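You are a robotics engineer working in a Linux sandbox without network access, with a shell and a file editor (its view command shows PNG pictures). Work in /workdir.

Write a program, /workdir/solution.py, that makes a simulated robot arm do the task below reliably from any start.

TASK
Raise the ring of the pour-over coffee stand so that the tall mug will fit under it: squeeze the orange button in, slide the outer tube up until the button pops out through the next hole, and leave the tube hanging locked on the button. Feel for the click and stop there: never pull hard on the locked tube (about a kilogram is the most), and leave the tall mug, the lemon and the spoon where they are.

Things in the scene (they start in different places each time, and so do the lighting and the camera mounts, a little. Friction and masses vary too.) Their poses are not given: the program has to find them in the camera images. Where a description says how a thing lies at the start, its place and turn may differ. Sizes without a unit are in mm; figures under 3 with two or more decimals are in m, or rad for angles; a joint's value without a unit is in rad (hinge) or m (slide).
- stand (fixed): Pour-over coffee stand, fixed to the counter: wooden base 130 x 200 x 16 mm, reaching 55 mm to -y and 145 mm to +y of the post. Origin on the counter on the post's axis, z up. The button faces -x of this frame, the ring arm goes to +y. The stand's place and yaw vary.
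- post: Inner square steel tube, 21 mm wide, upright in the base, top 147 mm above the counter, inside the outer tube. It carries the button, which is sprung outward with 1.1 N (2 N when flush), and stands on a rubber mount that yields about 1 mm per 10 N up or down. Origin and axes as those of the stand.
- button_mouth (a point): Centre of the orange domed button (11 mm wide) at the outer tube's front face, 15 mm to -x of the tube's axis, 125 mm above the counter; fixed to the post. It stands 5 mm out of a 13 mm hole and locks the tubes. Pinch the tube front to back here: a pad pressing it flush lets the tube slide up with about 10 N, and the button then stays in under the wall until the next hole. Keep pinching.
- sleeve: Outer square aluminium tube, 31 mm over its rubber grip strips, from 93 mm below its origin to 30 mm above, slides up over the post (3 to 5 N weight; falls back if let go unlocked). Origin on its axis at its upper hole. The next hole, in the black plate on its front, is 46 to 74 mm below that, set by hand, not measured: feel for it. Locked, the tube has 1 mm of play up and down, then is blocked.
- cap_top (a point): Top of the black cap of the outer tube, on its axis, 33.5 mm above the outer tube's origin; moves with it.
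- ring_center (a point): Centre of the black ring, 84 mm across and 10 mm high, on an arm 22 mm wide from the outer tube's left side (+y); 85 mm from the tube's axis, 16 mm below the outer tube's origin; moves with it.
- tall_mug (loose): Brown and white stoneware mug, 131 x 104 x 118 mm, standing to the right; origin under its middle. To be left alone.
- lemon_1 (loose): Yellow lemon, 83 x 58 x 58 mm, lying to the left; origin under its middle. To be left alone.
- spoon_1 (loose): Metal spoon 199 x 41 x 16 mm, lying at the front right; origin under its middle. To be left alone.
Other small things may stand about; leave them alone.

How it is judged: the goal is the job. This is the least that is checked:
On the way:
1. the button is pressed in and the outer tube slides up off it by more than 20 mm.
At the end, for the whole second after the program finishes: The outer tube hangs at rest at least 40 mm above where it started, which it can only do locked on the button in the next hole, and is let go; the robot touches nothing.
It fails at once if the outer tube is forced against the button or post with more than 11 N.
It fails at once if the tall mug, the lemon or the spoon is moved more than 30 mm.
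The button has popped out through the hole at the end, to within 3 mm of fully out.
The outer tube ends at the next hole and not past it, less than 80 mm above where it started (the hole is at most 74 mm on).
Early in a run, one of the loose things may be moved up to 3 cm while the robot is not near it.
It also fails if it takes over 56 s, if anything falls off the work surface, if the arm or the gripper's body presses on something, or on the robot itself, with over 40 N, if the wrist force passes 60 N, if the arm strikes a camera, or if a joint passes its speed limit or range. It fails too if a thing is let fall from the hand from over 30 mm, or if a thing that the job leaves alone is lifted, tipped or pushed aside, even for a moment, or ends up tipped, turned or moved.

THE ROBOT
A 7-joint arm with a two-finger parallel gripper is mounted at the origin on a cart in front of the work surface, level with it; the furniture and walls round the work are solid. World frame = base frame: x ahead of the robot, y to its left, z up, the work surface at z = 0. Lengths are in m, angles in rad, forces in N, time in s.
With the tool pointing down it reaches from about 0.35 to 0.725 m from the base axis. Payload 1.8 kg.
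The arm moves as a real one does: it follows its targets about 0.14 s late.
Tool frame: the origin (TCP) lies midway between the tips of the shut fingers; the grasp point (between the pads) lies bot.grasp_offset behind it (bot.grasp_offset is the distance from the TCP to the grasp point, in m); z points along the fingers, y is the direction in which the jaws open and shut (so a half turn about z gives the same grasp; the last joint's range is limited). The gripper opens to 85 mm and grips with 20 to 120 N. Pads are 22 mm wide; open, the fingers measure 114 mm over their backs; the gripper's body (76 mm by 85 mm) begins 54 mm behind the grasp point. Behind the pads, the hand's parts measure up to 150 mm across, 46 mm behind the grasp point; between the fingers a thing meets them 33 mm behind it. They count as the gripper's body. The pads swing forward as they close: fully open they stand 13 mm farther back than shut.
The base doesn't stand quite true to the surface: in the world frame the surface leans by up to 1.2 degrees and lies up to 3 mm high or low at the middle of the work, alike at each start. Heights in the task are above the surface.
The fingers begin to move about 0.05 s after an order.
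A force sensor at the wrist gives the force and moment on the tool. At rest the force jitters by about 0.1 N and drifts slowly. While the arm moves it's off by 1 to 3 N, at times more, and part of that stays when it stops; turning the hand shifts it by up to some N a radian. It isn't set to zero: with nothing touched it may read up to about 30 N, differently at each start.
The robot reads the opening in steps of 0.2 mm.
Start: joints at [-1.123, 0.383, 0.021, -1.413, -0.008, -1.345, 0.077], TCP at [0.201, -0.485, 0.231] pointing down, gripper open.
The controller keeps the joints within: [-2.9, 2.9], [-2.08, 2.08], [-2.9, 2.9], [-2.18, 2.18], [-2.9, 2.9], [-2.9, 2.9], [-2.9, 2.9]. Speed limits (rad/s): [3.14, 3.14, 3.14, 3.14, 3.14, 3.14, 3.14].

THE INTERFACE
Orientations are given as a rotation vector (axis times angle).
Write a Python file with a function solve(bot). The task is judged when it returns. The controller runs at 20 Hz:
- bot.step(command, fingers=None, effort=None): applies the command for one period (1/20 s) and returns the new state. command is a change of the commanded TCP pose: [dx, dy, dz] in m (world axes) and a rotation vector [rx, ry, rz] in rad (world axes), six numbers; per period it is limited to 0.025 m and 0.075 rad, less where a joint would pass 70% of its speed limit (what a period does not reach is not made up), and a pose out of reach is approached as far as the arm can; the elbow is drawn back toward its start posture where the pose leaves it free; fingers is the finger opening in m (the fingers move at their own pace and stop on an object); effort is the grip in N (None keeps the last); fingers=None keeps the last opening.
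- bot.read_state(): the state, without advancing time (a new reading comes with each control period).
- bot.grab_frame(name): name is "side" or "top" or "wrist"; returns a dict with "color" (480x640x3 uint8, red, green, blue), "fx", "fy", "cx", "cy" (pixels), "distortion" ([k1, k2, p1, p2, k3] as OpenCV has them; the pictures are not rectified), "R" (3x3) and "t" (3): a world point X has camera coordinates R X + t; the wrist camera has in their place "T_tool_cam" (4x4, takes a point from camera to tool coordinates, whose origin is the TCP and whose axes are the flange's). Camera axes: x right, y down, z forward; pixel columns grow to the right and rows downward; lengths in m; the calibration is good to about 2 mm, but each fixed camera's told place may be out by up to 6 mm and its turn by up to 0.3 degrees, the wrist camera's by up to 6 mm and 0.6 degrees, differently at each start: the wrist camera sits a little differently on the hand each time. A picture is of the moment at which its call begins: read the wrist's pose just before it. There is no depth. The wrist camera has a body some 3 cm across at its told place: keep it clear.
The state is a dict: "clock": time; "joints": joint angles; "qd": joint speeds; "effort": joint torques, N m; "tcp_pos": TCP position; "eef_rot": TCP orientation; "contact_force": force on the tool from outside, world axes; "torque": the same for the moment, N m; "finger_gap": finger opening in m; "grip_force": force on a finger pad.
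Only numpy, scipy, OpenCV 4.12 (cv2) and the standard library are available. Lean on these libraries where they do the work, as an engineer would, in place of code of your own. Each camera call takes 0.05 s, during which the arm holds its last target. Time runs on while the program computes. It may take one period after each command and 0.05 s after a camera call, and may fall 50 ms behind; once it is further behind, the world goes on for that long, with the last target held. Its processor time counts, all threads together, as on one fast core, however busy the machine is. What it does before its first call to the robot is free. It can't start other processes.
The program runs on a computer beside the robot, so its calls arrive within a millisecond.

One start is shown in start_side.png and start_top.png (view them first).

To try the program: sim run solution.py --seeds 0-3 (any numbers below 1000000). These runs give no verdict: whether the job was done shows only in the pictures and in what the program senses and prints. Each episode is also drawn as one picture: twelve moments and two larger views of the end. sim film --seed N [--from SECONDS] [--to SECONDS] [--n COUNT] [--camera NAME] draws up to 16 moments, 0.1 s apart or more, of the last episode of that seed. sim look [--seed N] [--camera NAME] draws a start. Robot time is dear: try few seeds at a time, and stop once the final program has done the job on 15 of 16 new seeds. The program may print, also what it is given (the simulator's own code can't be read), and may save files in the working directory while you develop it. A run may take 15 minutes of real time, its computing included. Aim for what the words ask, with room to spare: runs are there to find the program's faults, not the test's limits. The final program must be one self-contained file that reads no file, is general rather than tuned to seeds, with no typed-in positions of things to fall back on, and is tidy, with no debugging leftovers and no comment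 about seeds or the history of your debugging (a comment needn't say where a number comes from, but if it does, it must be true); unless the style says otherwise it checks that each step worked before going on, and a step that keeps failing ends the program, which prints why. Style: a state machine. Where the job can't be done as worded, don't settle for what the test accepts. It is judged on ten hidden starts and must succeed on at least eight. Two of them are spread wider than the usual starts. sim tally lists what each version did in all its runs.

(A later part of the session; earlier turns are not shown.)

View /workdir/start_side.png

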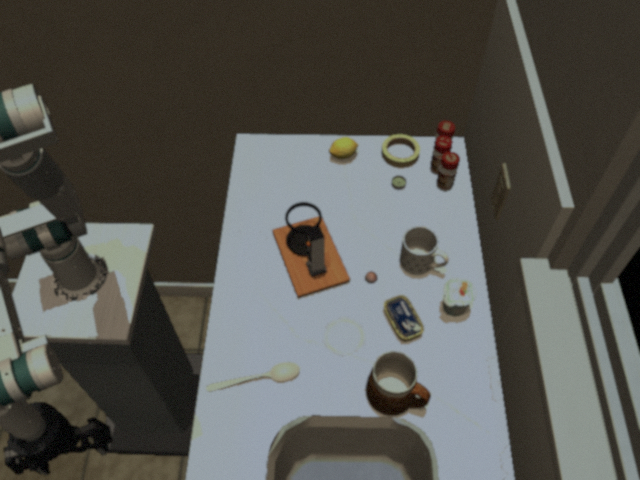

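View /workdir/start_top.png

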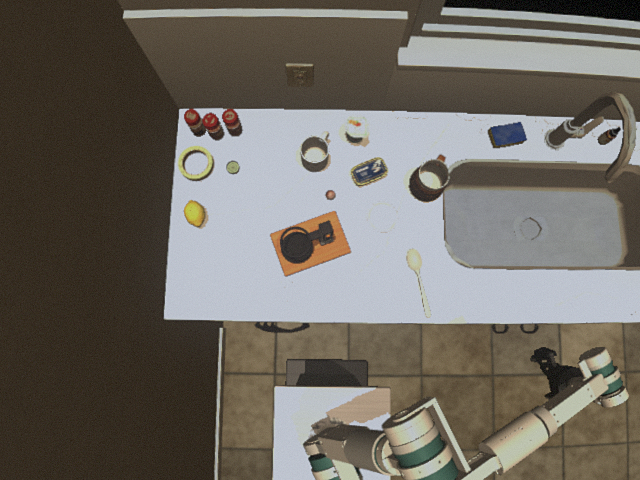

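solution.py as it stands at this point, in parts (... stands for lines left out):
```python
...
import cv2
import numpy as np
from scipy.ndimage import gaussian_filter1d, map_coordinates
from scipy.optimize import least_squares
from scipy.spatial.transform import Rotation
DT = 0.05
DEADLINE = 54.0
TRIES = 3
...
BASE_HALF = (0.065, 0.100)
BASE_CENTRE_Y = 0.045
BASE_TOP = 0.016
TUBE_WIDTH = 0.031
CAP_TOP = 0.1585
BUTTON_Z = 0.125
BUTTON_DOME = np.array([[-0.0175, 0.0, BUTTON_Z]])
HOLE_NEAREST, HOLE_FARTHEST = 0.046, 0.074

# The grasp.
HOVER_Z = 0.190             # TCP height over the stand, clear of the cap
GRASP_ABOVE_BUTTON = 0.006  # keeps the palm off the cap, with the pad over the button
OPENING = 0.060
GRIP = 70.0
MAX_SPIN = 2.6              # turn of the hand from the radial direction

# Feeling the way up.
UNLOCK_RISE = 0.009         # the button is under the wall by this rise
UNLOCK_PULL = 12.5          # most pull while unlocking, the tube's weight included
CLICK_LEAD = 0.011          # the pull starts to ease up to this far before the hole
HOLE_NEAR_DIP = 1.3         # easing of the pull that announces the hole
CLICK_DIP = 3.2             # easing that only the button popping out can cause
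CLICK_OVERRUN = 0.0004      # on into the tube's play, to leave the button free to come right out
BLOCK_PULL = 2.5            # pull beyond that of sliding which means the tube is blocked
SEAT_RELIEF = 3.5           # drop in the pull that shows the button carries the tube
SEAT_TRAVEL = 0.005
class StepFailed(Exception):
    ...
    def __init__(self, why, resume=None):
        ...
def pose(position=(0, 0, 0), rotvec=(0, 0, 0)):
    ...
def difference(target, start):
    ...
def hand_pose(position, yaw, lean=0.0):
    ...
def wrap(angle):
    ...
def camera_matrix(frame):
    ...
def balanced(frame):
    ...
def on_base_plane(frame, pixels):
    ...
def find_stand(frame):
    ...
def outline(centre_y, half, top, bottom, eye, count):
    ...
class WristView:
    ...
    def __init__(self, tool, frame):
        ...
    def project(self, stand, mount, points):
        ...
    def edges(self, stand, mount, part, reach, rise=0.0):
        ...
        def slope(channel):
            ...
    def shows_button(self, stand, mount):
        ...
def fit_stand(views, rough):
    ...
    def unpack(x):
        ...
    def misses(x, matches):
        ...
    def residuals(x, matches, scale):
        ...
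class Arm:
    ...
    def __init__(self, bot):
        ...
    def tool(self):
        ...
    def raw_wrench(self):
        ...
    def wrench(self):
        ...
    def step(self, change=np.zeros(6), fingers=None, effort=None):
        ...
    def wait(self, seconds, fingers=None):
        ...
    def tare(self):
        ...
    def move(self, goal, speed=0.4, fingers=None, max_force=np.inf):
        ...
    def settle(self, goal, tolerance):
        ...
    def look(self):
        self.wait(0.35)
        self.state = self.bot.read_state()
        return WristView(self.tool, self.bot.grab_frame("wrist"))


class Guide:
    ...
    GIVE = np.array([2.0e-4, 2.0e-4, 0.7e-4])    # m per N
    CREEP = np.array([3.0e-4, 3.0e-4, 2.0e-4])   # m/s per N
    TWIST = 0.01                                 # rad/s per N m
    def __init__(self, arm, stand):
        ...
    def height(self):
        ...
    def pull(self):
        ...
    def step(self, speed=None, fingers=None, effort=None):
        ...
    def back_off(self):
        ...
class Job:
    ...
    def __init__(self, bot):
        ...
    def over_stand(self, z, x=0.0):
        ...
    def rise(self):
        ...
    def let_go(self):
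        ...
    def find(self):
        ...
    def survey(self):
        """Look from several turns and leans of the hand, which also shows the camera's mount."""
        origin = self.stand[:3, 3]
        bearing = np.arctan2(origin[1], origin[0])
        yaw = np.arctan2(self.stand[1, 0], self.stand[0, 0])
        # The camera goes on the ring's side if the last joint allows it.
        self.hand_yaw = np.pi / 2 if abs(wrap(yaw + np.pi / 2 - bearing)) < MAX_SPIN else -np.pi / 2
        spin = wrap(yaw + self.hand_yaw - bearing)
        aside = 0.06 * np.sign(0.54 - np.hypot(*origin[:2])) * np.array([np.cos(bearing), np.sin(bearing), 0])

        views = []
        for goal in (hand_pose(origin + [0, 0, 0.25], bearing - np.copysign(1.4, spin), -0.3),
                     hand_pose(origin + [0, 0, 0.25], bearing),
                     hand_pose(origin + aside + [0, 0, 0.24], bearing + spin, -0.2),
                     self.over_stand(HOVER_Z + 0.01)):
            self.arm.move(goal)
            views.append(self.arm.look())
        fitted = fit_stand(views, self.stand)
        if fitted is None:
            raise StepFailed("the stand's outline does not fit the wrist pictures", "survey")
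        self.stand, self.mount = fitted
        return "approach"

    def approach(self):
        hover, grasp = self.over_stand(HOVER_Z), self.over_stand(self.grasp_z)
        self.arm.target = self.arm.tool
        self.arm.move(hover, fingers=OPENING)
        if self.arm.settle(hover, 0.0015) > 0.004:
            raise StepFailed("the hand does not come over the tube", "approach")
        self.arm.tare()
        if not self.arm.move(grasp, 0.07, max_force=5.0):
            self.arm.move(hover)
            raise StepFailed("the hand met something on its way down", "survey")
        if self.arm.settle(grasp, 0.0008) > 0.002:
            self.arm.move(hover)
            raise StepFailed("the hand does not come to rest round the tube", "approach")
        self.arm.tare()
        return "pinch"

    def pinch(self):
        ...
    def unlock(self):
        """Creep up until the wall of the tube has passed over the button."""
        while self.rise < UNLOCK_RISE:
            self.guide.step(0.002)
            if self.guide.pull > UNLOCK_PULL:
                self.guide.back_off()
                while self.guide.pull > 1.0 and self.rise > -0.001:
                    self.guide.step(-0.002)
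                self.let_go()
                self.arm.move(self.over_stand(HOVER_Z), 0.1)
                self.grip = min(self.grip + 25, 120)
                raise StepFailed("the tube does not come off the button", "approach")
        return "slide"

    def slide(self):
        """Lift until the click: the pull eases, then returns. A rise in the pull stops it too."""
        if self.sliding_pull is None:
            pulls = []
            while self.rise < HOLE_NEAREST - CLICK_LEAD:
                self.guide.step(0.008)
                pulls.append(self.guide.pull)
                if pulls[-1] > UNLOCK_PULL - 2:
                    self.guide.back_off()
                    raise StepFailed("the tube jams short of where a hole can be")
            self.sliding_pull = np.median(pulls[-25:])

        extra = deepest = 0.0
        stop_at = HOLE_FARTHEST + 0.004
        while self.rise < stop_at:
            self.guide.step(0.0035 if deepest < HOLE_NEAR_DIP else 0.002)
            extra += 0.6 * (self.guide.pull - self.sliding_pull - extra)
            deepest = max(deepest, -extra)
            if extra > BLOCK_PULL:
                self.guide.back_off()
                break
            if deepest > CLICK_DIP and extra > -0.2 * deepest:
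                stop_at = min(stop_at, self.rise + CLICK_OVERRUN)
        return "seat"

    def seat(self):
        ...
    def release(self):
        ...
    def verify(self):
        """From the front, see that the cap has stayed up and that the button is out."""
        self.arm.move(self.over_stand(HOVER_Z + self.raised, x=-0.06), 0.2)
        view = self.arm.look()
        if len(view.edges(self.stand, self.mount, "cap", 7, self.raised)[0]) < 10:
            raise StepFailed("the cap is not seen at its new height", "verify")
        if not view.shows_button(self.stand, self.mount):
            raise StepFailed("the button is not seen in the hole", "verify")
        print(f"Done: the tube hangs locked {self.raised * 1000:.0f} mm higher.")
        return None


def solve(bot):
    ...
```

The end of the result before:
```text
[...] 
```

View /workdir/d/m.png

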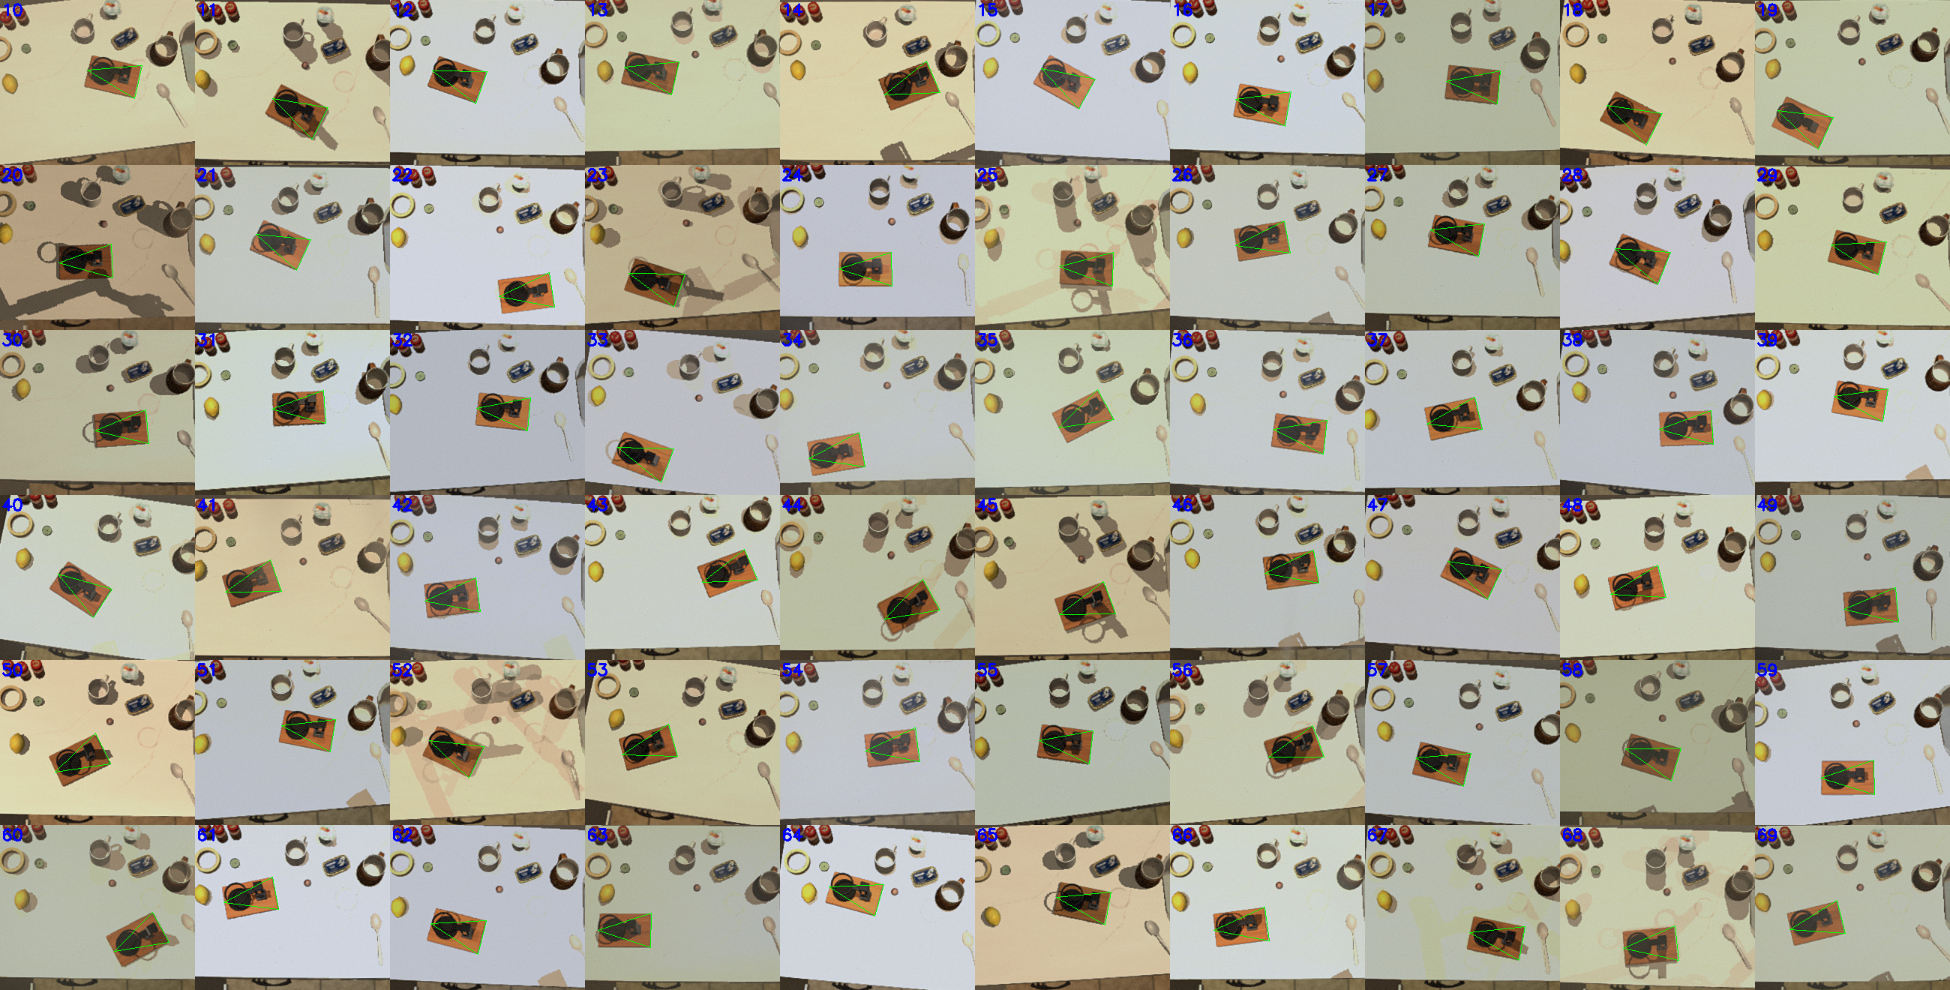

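```bash
cd /workdir; cat solution.py tail.py > dev.py; for s in 20 23 22 61 14; do sim run dev.py --seeds $s; done
```

```text
seed 20: ran (37.62 s, 0.17 s of it while the program computed)
  peaks (forces smoothed over 0.04 s; joint_speed as a share of its limit): {'wrist_N': 8.94, 'joint_speed': 0.38}
  printed:
    Done: the tube hangs locked 62 mm higher.
    stand [540.3  42.4  -1.9] yaw 1.2 up [-0.74, 0.56] mount [ 0.   1.6 -0.5] slide 4.1
    pinch    t 15.0 pull -1.6..0.6 lat 1.5 [  0.7  -0.3 112.8] gap 30.1
    unlock   t 19.7 pull -1.8..9.2 lat 2.5 [  0.7  -0.3 121.9] gap 30.1
    slide    t 31.9 pull -1.6..4.9 lat 1.1 [  0.4  -0.4 175.6] gap 30.1
    seat     t 33.6 pull 0.5..4.2 lat 3.2 [  0.5  -0.4 174.8] gap 30.1
    release  t 34.1 pull -0.2..0.8 lat 1.1 [  0.6  -0.4 174.5] gap 57.8
seed 20 drawn, picture: /workdir/pics/film_7_20.png
1 run
seed 23: ran (35.07 s, 0.12 s of it while the program computed)
  peaks (forces smoothed over 0.04 s; joint_speed as a share of its limit): {'wrist_N': 10.17, 'joint_speed': 0.36}
  printed:
    Done: the tube hangs locked 55 mm higher.
    stand [446.4 110.5  -1.8] yaw -21.8 up [-0.79, 0.3] mount [ 0.1  0.8 -0.3] slide 5.4
    pinch    t 14.4 pull -1.8..0.3 lat 2.0 [  0.3  -0.2 113. ] gap 30.1
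    unlock   t 19.1 pull -1.4..10.6 lat 2.1 [  0.3  -0.2 122.1] gap 29.9
    slide    t 29.4 pull 0.2..6.2 lat 1.0 [  0.1  -0.2 169. ] gap 29.9
    seat     t 31.0 pull 1.8..5.2 lat 2.9 [  0.2  -0.1 168.3] gap 29.9
    release  t 31.5 pull -0.0..1.7 lat 1.3 [  0.6  -0.2 167.9] gap 57.8
seed 23 drawn, picture: /workdir/pics/film_8_23.png
1 run
seed 22: ran (36.72 s, 0.17 s of it while the program computed)
  peaks (forces smoothed over 0.04 s; joint_speed as a share of its limit): {'wrist_N': 9.08, 'joint_speed': 0.39}
  printed:
    Done: the tube hangs locked 61 mm higher.
    stand [ 447.3 -135.9   -0.5] yaw 9.1 up [-0.73, 0.42] mount [ 0.3 -0.6 -4.8] slide 4.3
    pinch    t 14.6 pull -2.0..0.5 lat 1.6 [  0.7  -0.4 113.1] gap 30.1
    unlock   t 19.2 pull -1.9..9.1 lat 3.0 [  0.7  -0.4 122.1] gap 29.9
    slide    t 31.1 pull -1.3..5.1 lat 1.3 [  0.5  -0.3 174.7] gap 29.9
    seat     t 32.7 pull 0.8..4.2 lat 3.0 [  0.5  -0.3 173.8] gap 29.9
    release  t 33.2 pull -0.2..0.4 lat 1.3 [  0.7  -0.6 173.7] gap 57.8
seed 22 drawn, picture: /workdir/pics/film_9_22.png
1 run
seed 61: ran (38.17 s, 0.17 s of it while the program computed)
  peaks (forces smoothed over 0.04 s; joint_speed as a share of its limit): {'wrist_N': 10.25, 'joint_speed': 0.4}
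  printed:
    Done: the tube hangs locked 61 mm higher.
    stand [636.3 190.7  -3.2] yaw 12.2 up [-0.77, 0.51] mount [ 3.4 -1.  -3.3] slide 5.4
    pinch    t 16.5 pull -1.5..1.7 lat 1.9 [  0.7  -0.1 113.3] gap 30.1
    unlock   t 21.1 pull 1.4..10.2 lat 1.6 [  0.7  -0.  122.4] gap 30.1
    slide    t 33.0 pull 0.7..6.4 lat 1.3 [  0.5  -0.  175.3] gap 30.1
    seat     t 34.2 pull 1.2..5.5 lat 3.9 [  0.6   0.  174.5] gap 30.1
    release  t 34.7 pull -0.2..1.8 lat 2.5 [  0.6  -0.7 174.7] gap 57.8
seed 61 drawn, picture: /workdir/pics/film_10_61.png
1 run
seed 14: ran (36.52 s, 0.17 s of it while the program computed)
  peaks (forces smoothed over 0.04 s; joint_speed as a share of its limit): {'wrist_N': 10.12, 'joint_speed': 0.4}
  printed:
    Done: the tube hangs locked 56 mm higher.
    stand [ 618.3 -106.1   -0.8] yaw 20.9 up [-0.67, 0.4] mount [-1.6 -1.7 -1.6] slide 5.2
    pinch    t 16.0 pull -1.5..0.4 lat 1.5 [  0.8  -0.6 113.3] gap 30.1
    unlock   t 20.7 pull -0.8..10.3 lat 1.7 [  0.8  -0.6 122.3] gap 30.1
    slide    t 31.1 pull 0.2..6.0 lat 1.6 [  0.6  -0.4 169.6] gap 30.1
    seat     t 32.5 pull 1.6..4.8 lat 4.0 [  0.7  -0.4 168.9] gap 30.1
    release  t 33.0 pull -0.1..1.5 lat 1.3 [  1.   -0.6 169.2] gap 57.8
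seed 14 drawn, picture: /workdir/pics/film_11_14.png
1 run
```

```bash
cd /workdir; python3 - <<'E'
import solution as S,pickle,glob,cv2,numpy as np
rows=[]
for p in sorted(glob.glob('d/r_*'))[-5:]:
    D=pickle.load(open(p,'rb')); fr=D['frames']
    V=[S.WristView(S.pose(s['tcp_pos'],s['eef_rot']),f) for n,s,f in fr[1:]]
    st,mo=D['stand'],D['mount']
    print([(len(v.edges(st,mo,'base',4)[0]),len(v.edges(st,mo,'cap',4)[0])) for v in V[:4]],'final cap',[len(V[-1].edges(st,mo,'cap',7,r)[0]) for r in (D['raised'],0,D['raised']-.02)],np.round(np.abs(np.array([l['joints'] for l in D['log']])).max(0),2))
    # tolerance to a worse first guess
    errs=[]
    for d in ([.012,0,0,0],[0,.012,0,.03],[-.01,-.01,0,-.04]):
        r=S.fit_stand(V[:4],S.find_stand(fr[0][2])@S.pose(d[:3],[0,0,d[3]]))
        errs.append(None if r is None else round(np.linalg.norm((r[0]-st)@[0,0,.125,1])*1e3,1))
    print('  refit',errs,'coarse err',np.round((S.find_stand(fr[0][2])-st)[:2,3]*1e3,1))
    im=[cv2.resize(f['color'][...,::-1],(384,288)) for n,s,f in fr[1:5]]
    u,v=V[-1].project(st,mo,S.BUTTON_DOME)[0].astype(int)
    im.append(cv2.resize(fr[-1][2]['color'][v-48:v+48,u-44:u+84,::-1],(384,288),interpolation=cv2.INTER_CUBIC))
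    rows.append(np.hstack(im))
cv2.imwrite('d/m.png',np.vstack(rows))
E
```

View /workdir/d/m.png

View /workdir/pics/film_11_14.png

```text
[(78, 11), (69, 26), (40, 20), (45, 20)] final cap [16, 2, 3] [1.12 0.51 0.36 1.62 0.26 1.53 1.43]
  refit [np.float64(0.0), np.float64(0.0), np.float64(0.0)] coarse err [-1.2 -6.6]
[(70, 18), (60, 20), (41, 20), (46, 30)] final cap [16, 3, 0] [1.12 0.4  0.34 1.83 0.25 1.51 1.31]
  refit [np.float64(0.0), np.float64(0.0), np.float64(0.0)] coarse err [ 1.7 -2.8]
[(66, 9), (70, 17), (33, 20), (47, 30)] final cap [15, 2, 4] [1.12 0.38 0.28 1.8  0.27 1.47 2.  ]
  refit [np.float64(0.0), np.float64(0.1), np.float64(0.2)] coarse err [-0.8 -1.6]
[(59, 14), (63, 26), (37, 20), (56, 30)] final cap [16, 1, 3] [1.12 0.77 0.43 1.61 0.37 1.77 1.48]
  refit [np.float64(0.0), np.float64(0.0), np.float64(0.0)] coarse err [ 1.5 -2.9]
[(53, 10), (42, 16), (44, 13), (40, 20)] final cap [13, 1, 4] [1.12 0.68 0.38 1.47 0.32 1.67 2.07]
  refit [np.float64(0.0), np.float64(0.0), np.float64(0.1)] coarse err [-0.1  7.2]
```

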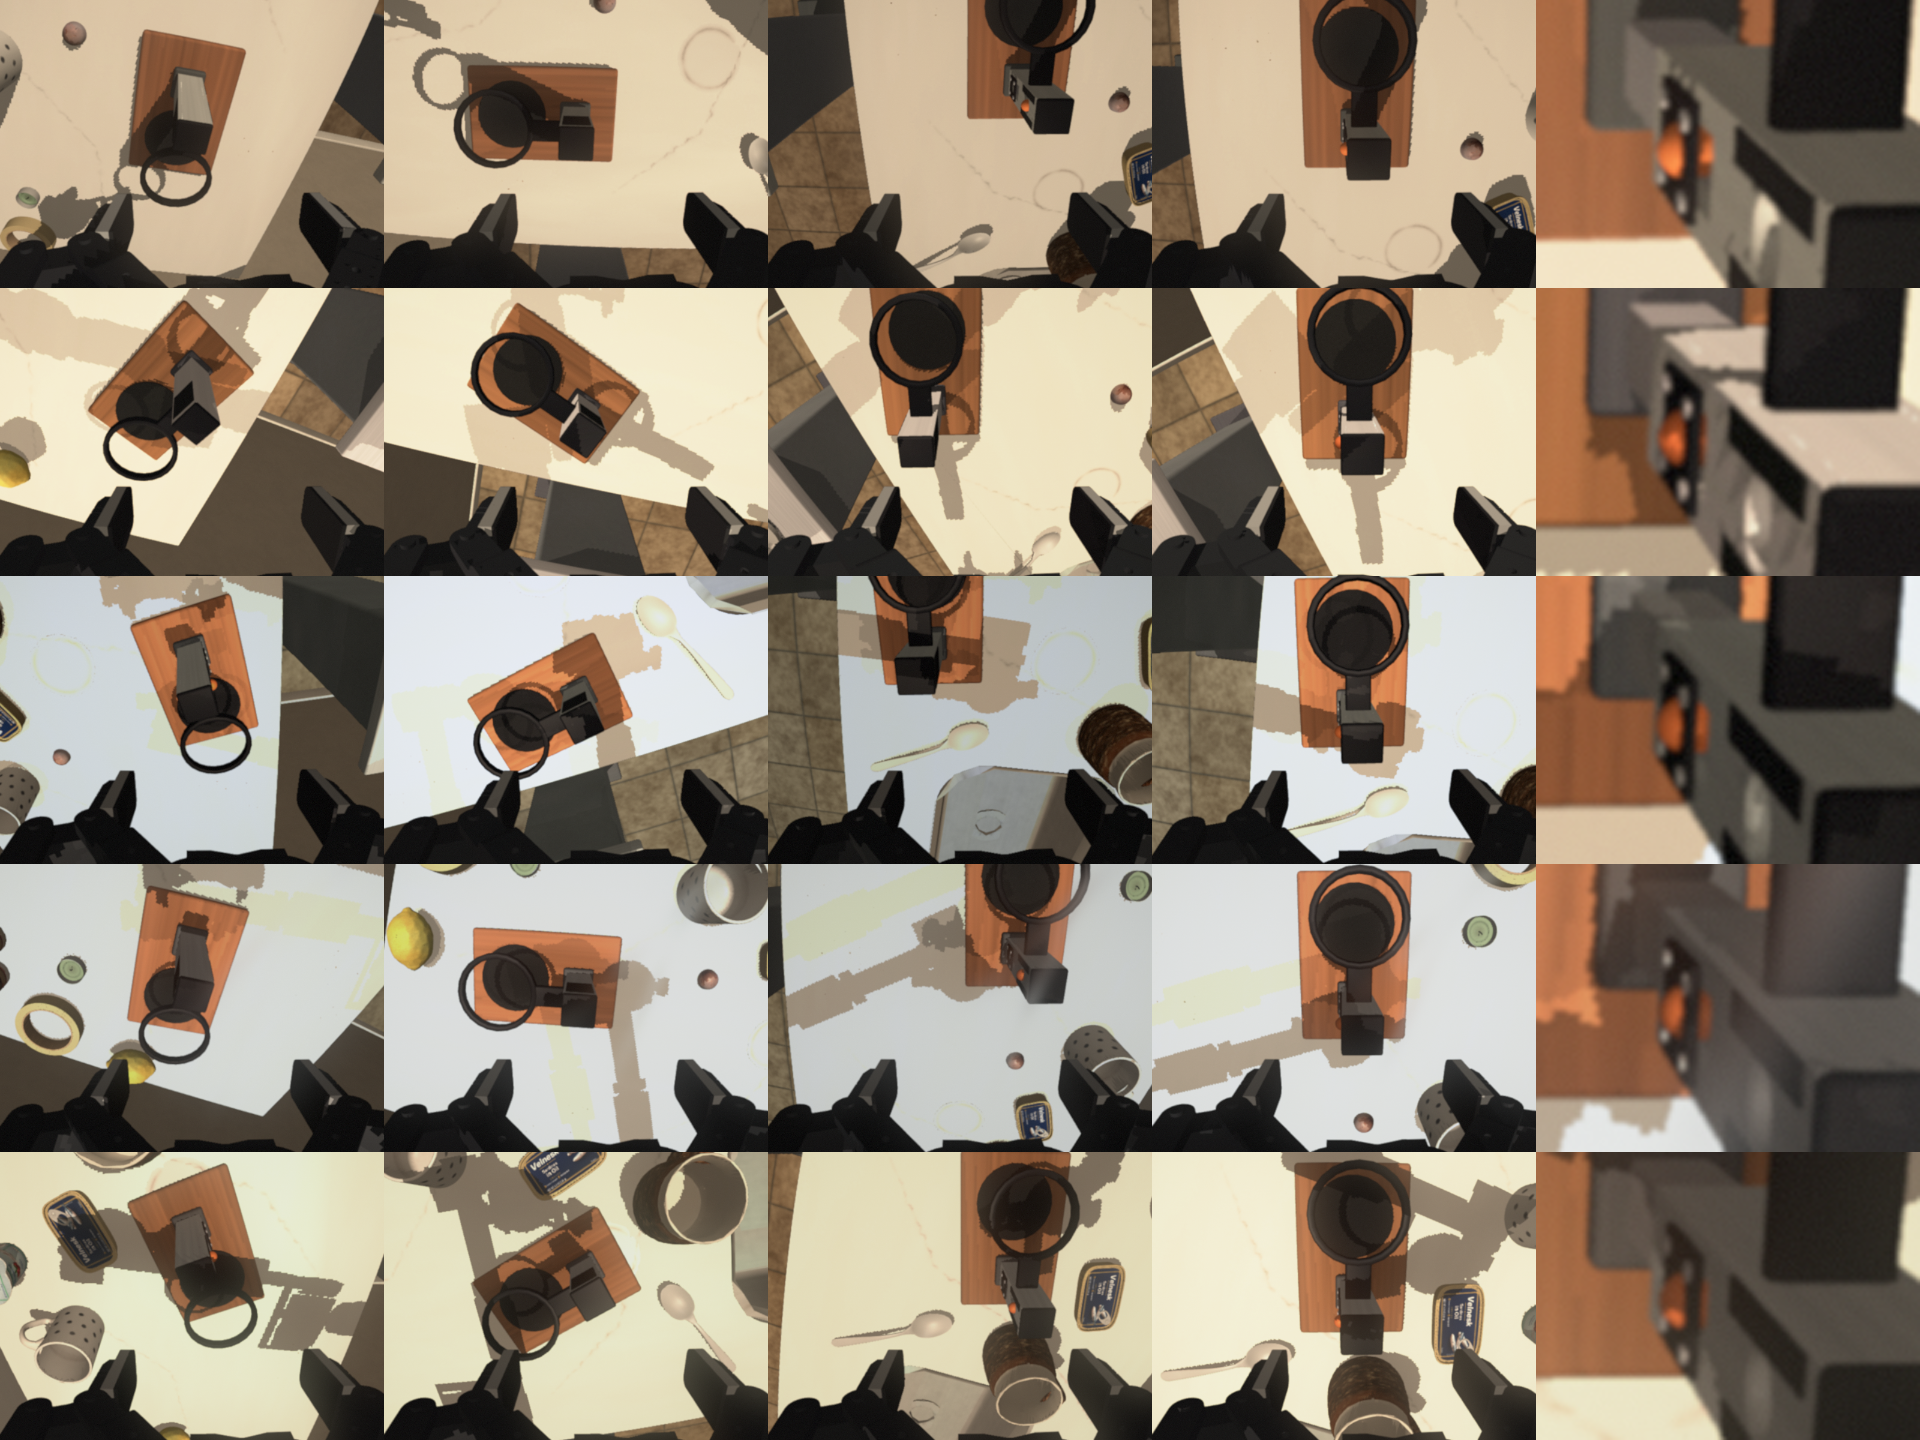

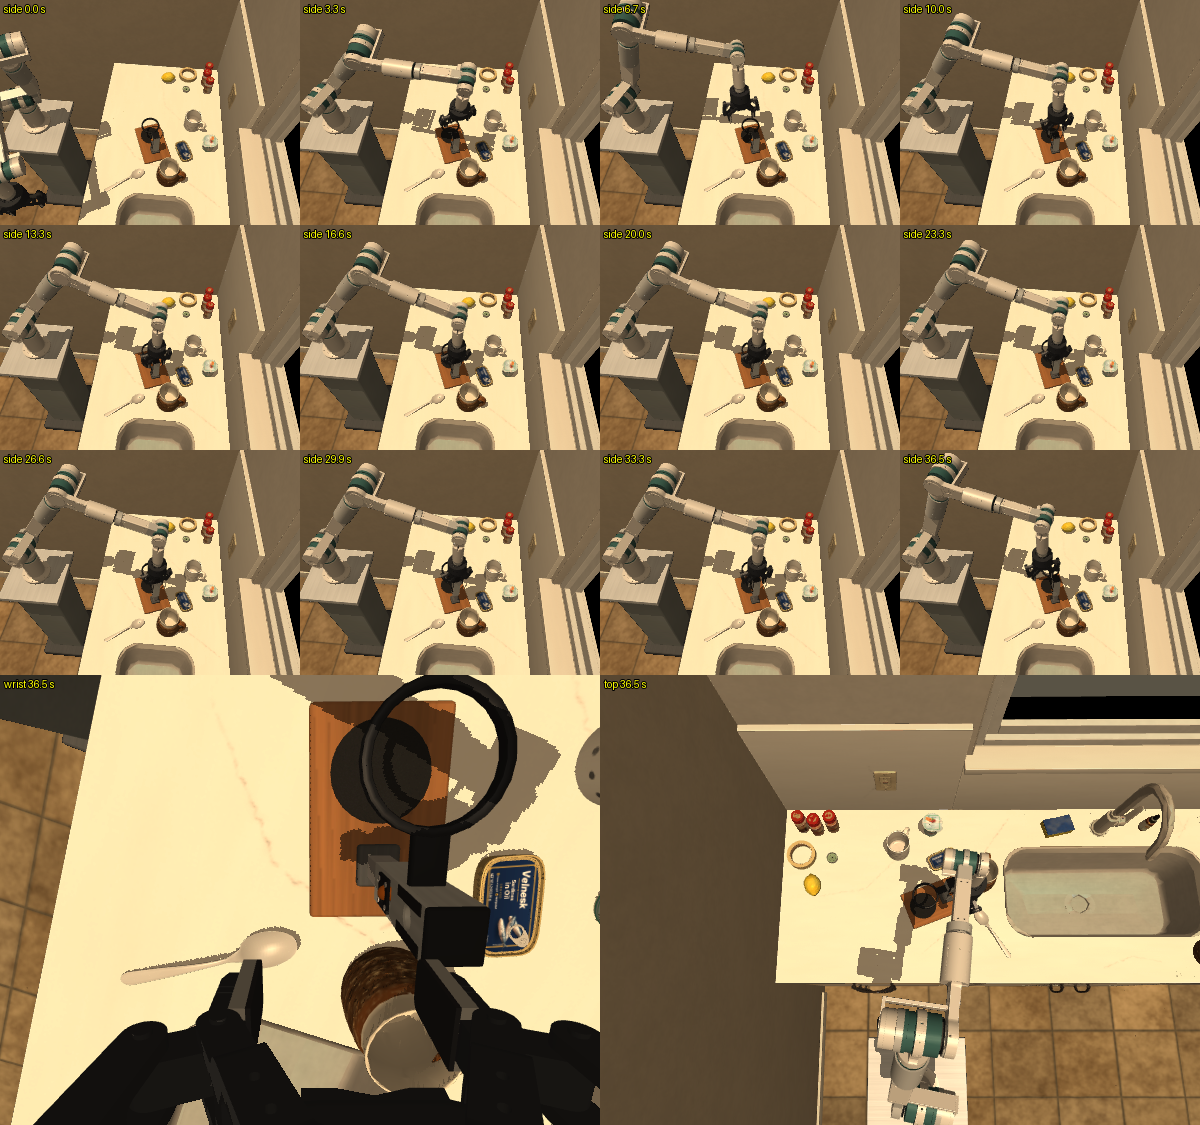

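```bash
cd /workdir; python3 - <<'E'
s=open('solution.py').read()
def r(a,b):
    global s
    assert s.count(a)==1,a
    s=s.replace(a,b)
r("""        self.wait(0.35)
        self.state = self.bot.read_state()
""","""        \"\"\"Take a wrist picture at rest; the next move starts from where the tool really is.\"\"\"
        self.wait(0.35)
        self.state = self.bot.read_state()
        self.target = self.tool
""")
r("        self.arm.target = self.arm.tool\n","")
r("np.sign(0.54 - np.hypot(*origin[:2])) * np.array([np.cos(bearing), np.sin(bearing), 0])","np.sign(MID_REACH - np.linalg.norm(origin)) * origin / np.linalg.norm(origin)")
r("MAX_SPIN = 2.6 ","MID_REACH = 0.54\nMAX_SPIN = 2.6 ")
r("OPENING = 0.060\n","OPENING = 0.060\nFULL_OPENING = 0.085\n")
r("self.arm.move(self.over_stand(HOVER_Z + self.raised, x=-0.06), 0.2)","self.arm.move(self.over_stand(HOVER_Z + self.raised + 0.015, x=-0.06), 0.2, FULL_OPENING)")
r("""                self.guide.back_off()
                break
""","""                self.guide.back_off()
                print(f"The tube is blocked at {self.rise * 1000:.0f} mm; backing off.")
                break
""")
open('solution.py','w').write(s)
import solution as S,pickle,glob,cv2,numpy as np
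# how far the button stands out, before and after, from its orange outline
for p in sorted(glob.glob('d/r_*'))[-5:]:
    D=pickle.load(open(p,'rb')); st,mo=D['stand'],D['mount']; n,a,f=D['frames'][-1]
    v=S.WristView(S.pose(a['tcp_pos'],a['eef_rot']),f)
    xs=np.arange(-.015,-.024,-.0005); uv=v.project(st,mo,np.c_[xs,0*xs,0*xs+.125])
    w=S.map_coordinates(v.red-v.blue,uv.T[::-1],order=1); print(np.round(w/w.max(),1))
E
sim run solution.py --seeds 1000-1007
```

```text
[0.5 0.8 0.9 1.  1.  1.  1.  0.9 0.8 0.7 0.5 0.4 0.4 0.5 0.5 0.5 0.5 0.5]
[0.5 0.7 0.9 1.  1.  0.9 0.8 0.7 0.7 0.5 0.3 0.2 0.1 0.1 0.2 0.3 0.4 0.4]
[0.6 0.8 1.  1.  1.  0.9 0.9 0.9 0.8 0.7 0.5 0.5 0.5 0.6 0.6 0.7 0.7 0.7]
[0.5 0.7 0.9 1.  1.  0.9 0.9 0.8 0.7 0.6 0.5 0.5 0.6 0.6 0.6 0.6 0.6 0.6]
[0.7 0.9 0.9 0.9 0.9 0.9 0.8 0.8 0.7 0.5 0.3 0.2 0.3 0.5 0.8 1.  1.  1. ]
seed 1000: ran (36.71 s, 0.21 s of it while the program computed)
  peaks (forces smoothed over 0.04 s; joint_speed as a share of its limit): {'wrist_N': 10.08, 'joint_speed': 0.38}
  printed:
    Done: the tube hangs locked 59 mm higher.
seed 1001: ran (40.18 s, 0.17 s of it while the program computed)
  peaks (forces smoothed over 0.04 s; joint_speed as a share of its limit): {'wrist_N': 10.42, 'joint_speed': 0.4}
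  printed:
    Done: the tube hangs locked 71 mm higher.
seed 1002: ran (37.53 s, 0.17 s of it while the program computed)
  peaks (forces smoothed over 0.04 s; joint_speed as a share of its limit): {'wrist_N': 10.24, 'joint_speed': 0.37}
  printed:
    Done: the tube hangs locked 64 mm higher.
seed 1003: ran (35.53 s, 0.18 s of it while the program computed)
  peaks (forces smoothed over 0.04 s; joint_speed as a share of its limit): {'wrist_N': 9.93, 'joint_speed': 0.39}
  printed:
    Done: the tube hangs locked 52 mm higher.
seed 1004: ran (35.63 s, 0.18 s of it while the program computed)
  peaks (forces smoothed over 0.04 s; joint_speed as a share of its limit): {'wrist_N': 10.36, 'joint_speed': 0.38}
  printed:
    Done: the tube hangs locked 56 mm higher.
seed 1005: ran (34.38 s, 0.13 s of it while the program computed)
  peaks (forces smoothed over 0.04 s; joint_speed as a share of its limit): {'wrist_N': 9.32, 'joint_speed': 0.38}
  printed:
    Done: the tube hangs locked 50 mm higher.
seed 1006: ran (35.23 s, 0.18 s of it while the program computed)
  peaks (forces smoothed over 0.04 s; joint_speed as a share of its limit): {'wrist_N': 10.5, 'joint_speed': 0.39}
  printed:
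    Done: the tube hangs locked 51 mm higher.
seed 1007: ran (35.78 s, 0.28 s of it while the program computed)
  peaks (forces smoothed over 0.04 s; joint_speed as a share of its limit): {'wrist_N': 9.41, 'joint_speed': 0.37}
  printed:
    Done: the tube hangs locked 57 mm higher.
seed 1000 drawn, picture: /workdir/pics/film_19_1000.png
seed 1001 drawn, picture: /workdir/pics/film_19_1001.png
seed 1002 drawn, picture: /workdir/pics/film_19_1002.png
seed 1003 drawn, picture: /workdir/pics/film_19_1003.png
seed 1004 drawn, picture: /workdir/pics/film_19_1004.png
seed 1005 drawn, picture: /workdir/pics/film_19_1005.png
seed 1006 drawn, picture: /workdir/pics/film_19_1006.png
seed 1007 drawn, picture: /workdir/pics/film_19_1007.png
8 run
```

```bash
cd /workdir; sim run solution.py --seeds 1008-1015 | grep -v drawn; sim tally solution.py; python3 - <<'E'
import cv2,glob,numpy as np
w=[];t=[]
for s in range(1000,1016):
    im=cv2.imread(glob.glob(f'pics/film_*_{s}.png')[0]); w.append(cv2.resize(im[675:1025,170:590],(480,400)))
    t.append(cv2.resize(np.hstack([im[50:225,90:250],im[500:675,990:1150]]),(480,262)))
cv2.imwrite('d/m.png',np.vstack([np.hstack(w[i:i+4]) for i in range(0,16,4)]))
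cv2.imwrite('d/p.png',np.vstack([np.hstack(t[i:i+4]) for i in range(0,16,4)]))
E
```

View /workdir/d/m.png

View /workdir/d/p.png

```text
seed 1008: ran (34.43 s, 0.18 s of it while the program computed)
  peaks (forces smoothed over 0.04 s; joint_speed as a share of its limit): {'wrist_N': 9.46, 'joint_speed': 0.39}
  printed:
    Done: the tube hangs locked 46 mm higher.
seed 1009: ran (33.73 s, 0.18 s of it while the program computed)
  peaks (forces smoothed over 0.04 s; joint_speed as a share of its limit): {'wrist_N': 9.76, 'joint_speed': 0.37}
  printed:
    Done: the tube hangs locked 50 mm higher.
seed 1010: ran (35.93 s, 0.18 s of it while the program computed)
  peaks (forces smoothed over 0.04 s; joint_speed as a share of its limit): {'wrist_N': 8.94, 'joint_speed': 0.39}
  printed:
    Done: the tube hangs locked 50 mm higher.
seed 1011: ran (39.56 s, 0.16 s of it while the program computed)
  peaks (forces smoothed over 0.04 s; joint_speed as a share of its limit): {'wrist_N': 9.25, 'joint_speed': 0.39}
  printed:
    Done: the tube hangs locked 71 mm higher.
seed 1012: ran (38.24 s, 0.14 s of it while the program computed)
  peaks (forces smoothed over 0.04 s; joint_speed as a share of its limit): {'wrist_N': 9.48, 'joint_speed': 0.38}
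  printed:
    Done: the tube hangs locked 60 mm higher.
seed 1013: ran (36.36 s, 0.16 s of it while the program computed)
  peaks (forces smoothed over 0.04 s; joint_speed as a share of its limit): {'wrist_N': 9.89, 'joint_speed': 0.39}
  printed:
    Done: the tube hangs locked 54 mm higher.
seed 1014: ran (37.73 s, 0.17 s of it while the program computed)
  peaks (forces smoothed over 0.04 s; joint_speed as a share of its limit): {'wrist_N': 10.6, 'joint_speed': 0.39}
  printed:
    Done: the tube hangs locked 59 mm higher.
seed 1015: ran (39.93 s, 0.12 s of it while the program computed)
  peaks (forces smoothed over 0.04 s; joint_speed as a share of its limit): {'wrist_N': 9.31, 'joint_speed': 0.37}
  printed:
    Done: the tube hangs locked 73 mm higher.
8 run
version 1, probe0.py: 1 runs, on seeds 0; peak wrist force 0 N, highest fall 0 mm, largest shift of a thing to be left alone 0 mm
version 2, probe1.py: 1 runs, on seeds 1; peak wrist force 3 N, highest fall 0 mm, largest shift of a thing to be left alone 0 mm
version 3, probe2.py: 1 runs, on seeds 2; peak wrist force 16 N, highest fall 0 mm, largest shift of a thing to be left alone 0 mm
version 4, dev.py: 2 runs, on seeds 3-4; peak wrist force 10 N, highest fall 0 mm, largest shift of a thing to be left alone 0 mm
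version 5, dev.py: 1 runs, on seeds 4; peak wrist force 10 N, highest fall 0 mm, largest shift of a thing to be left alone 0 mm
version 6, dev.py: 5 runs, on seeds 14,20,22-23,61; peak wrist force 10 N, highest fall 0 mm, largest shift of a thing to be left alone 0 mm
version 7, solution.py as it stands: 16 runs, on seeds 1000-1015; peak wrist force 11 N, highest fall 0 mm, largest shift of a thing to be left alone 0 mm
```

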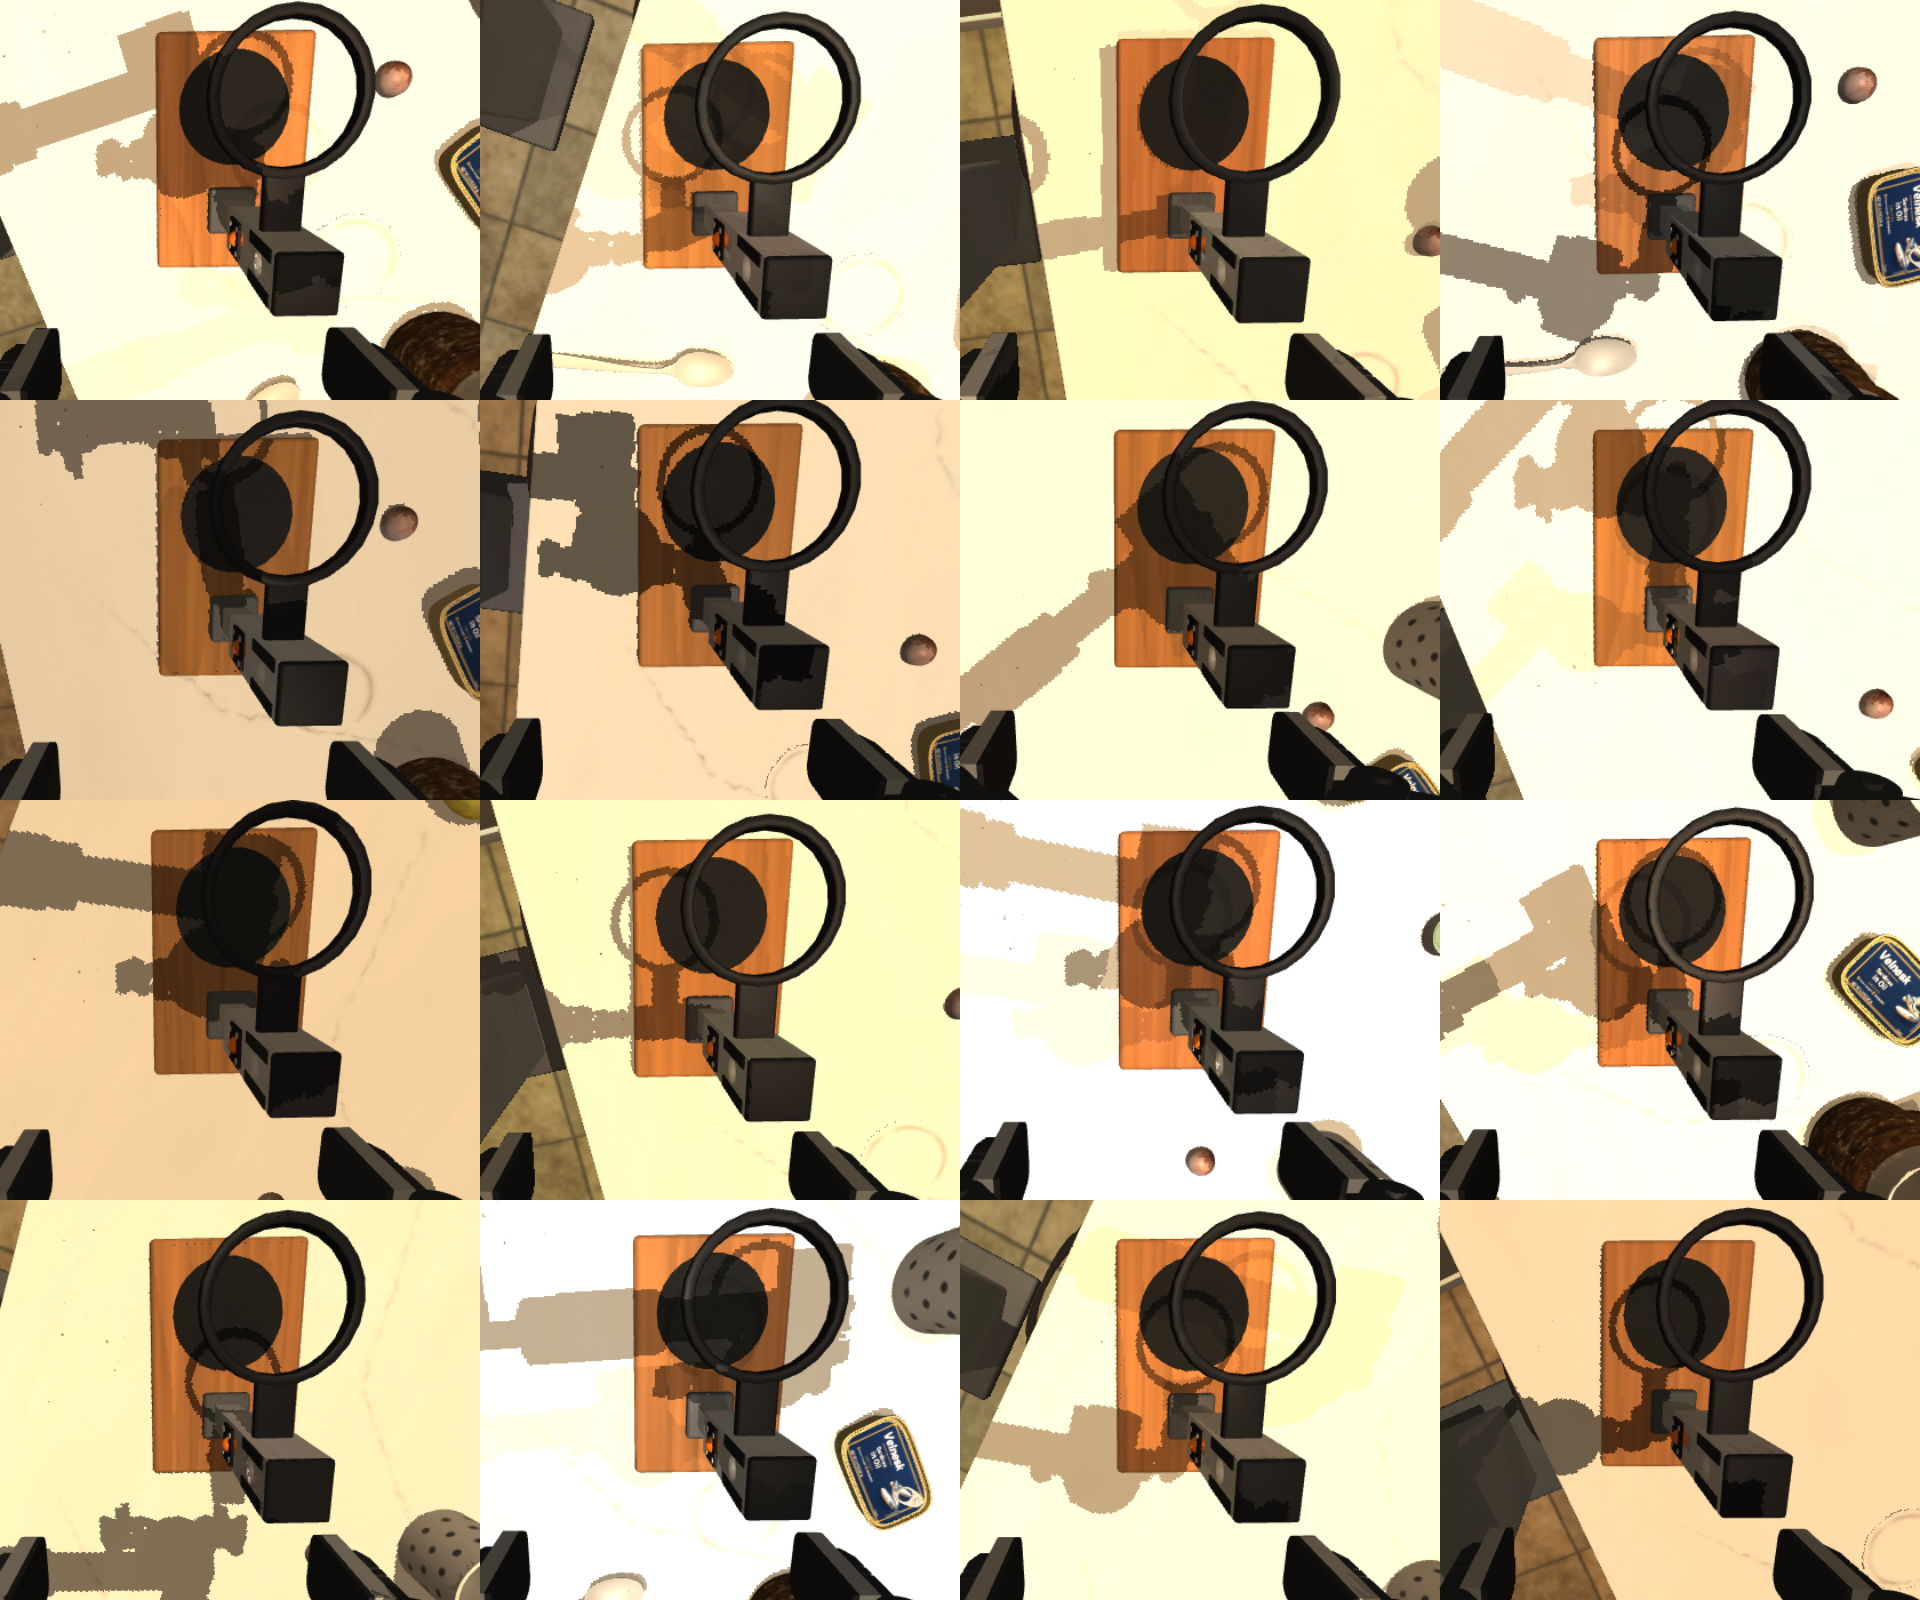

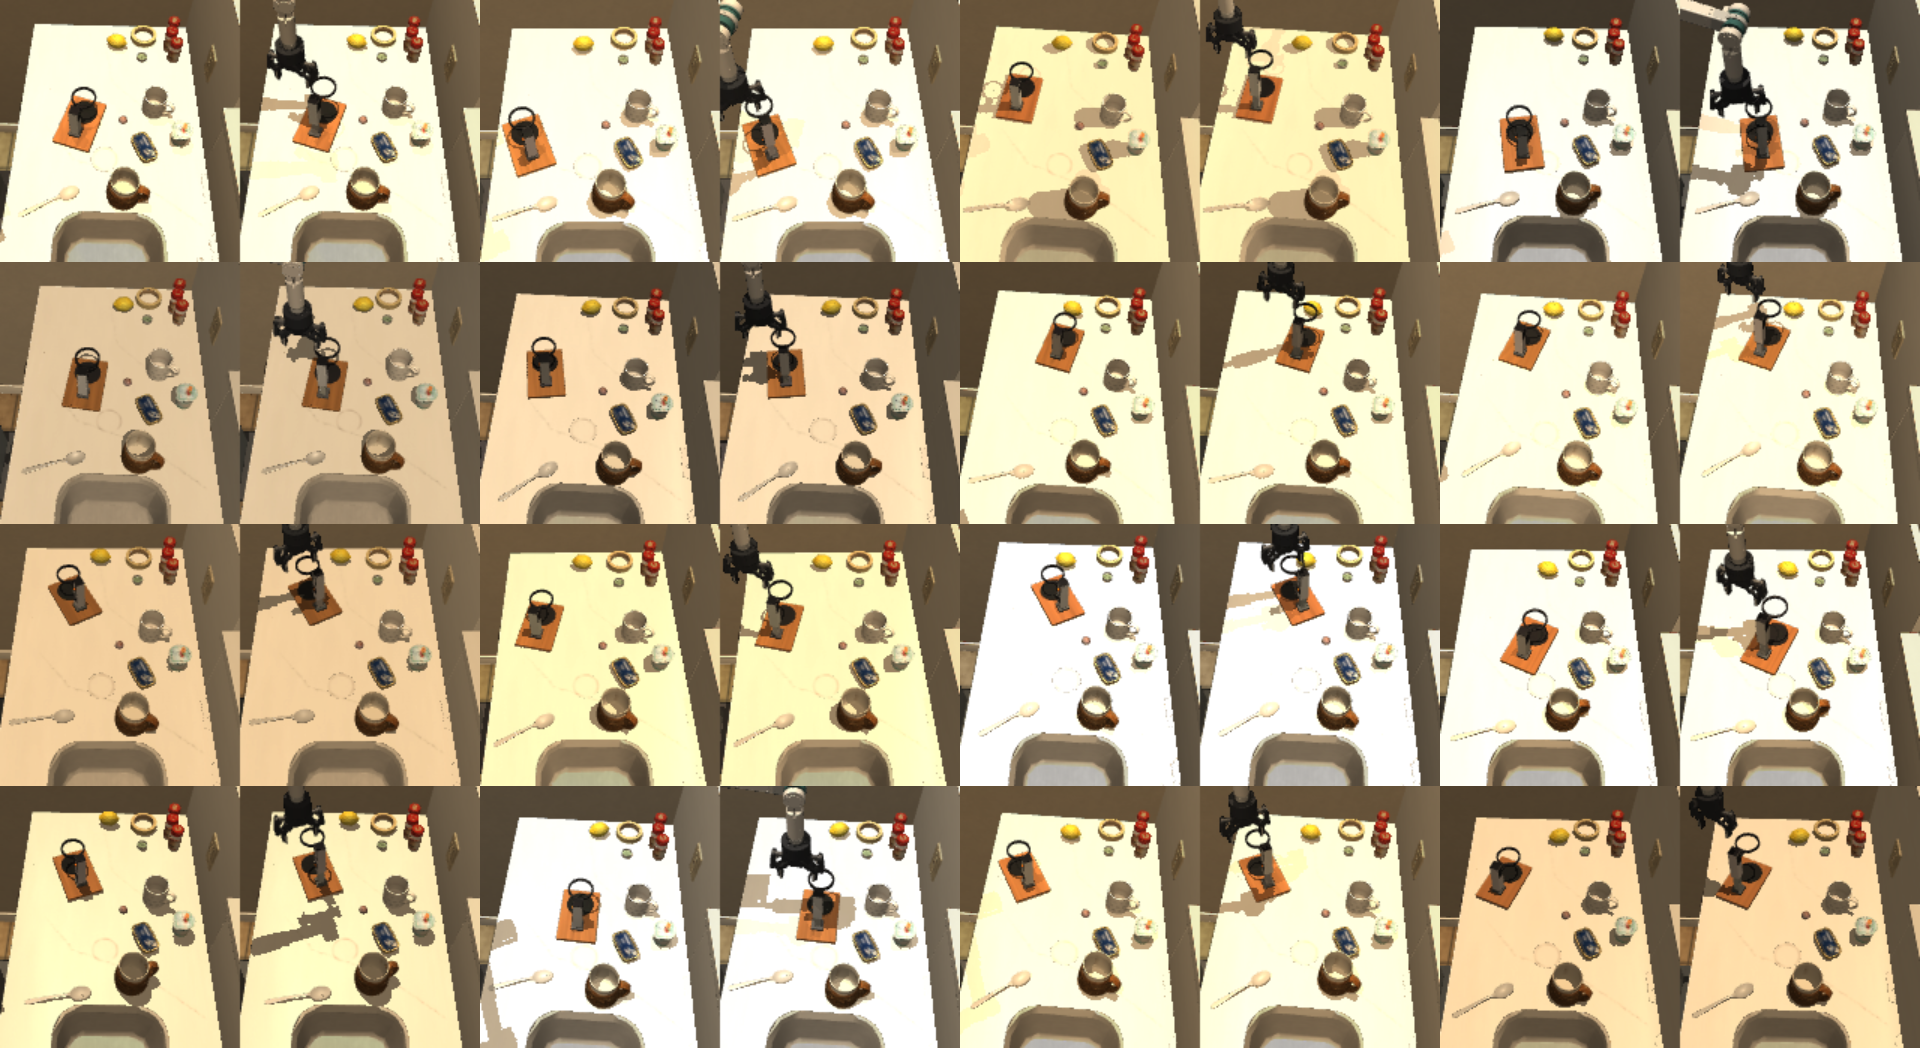

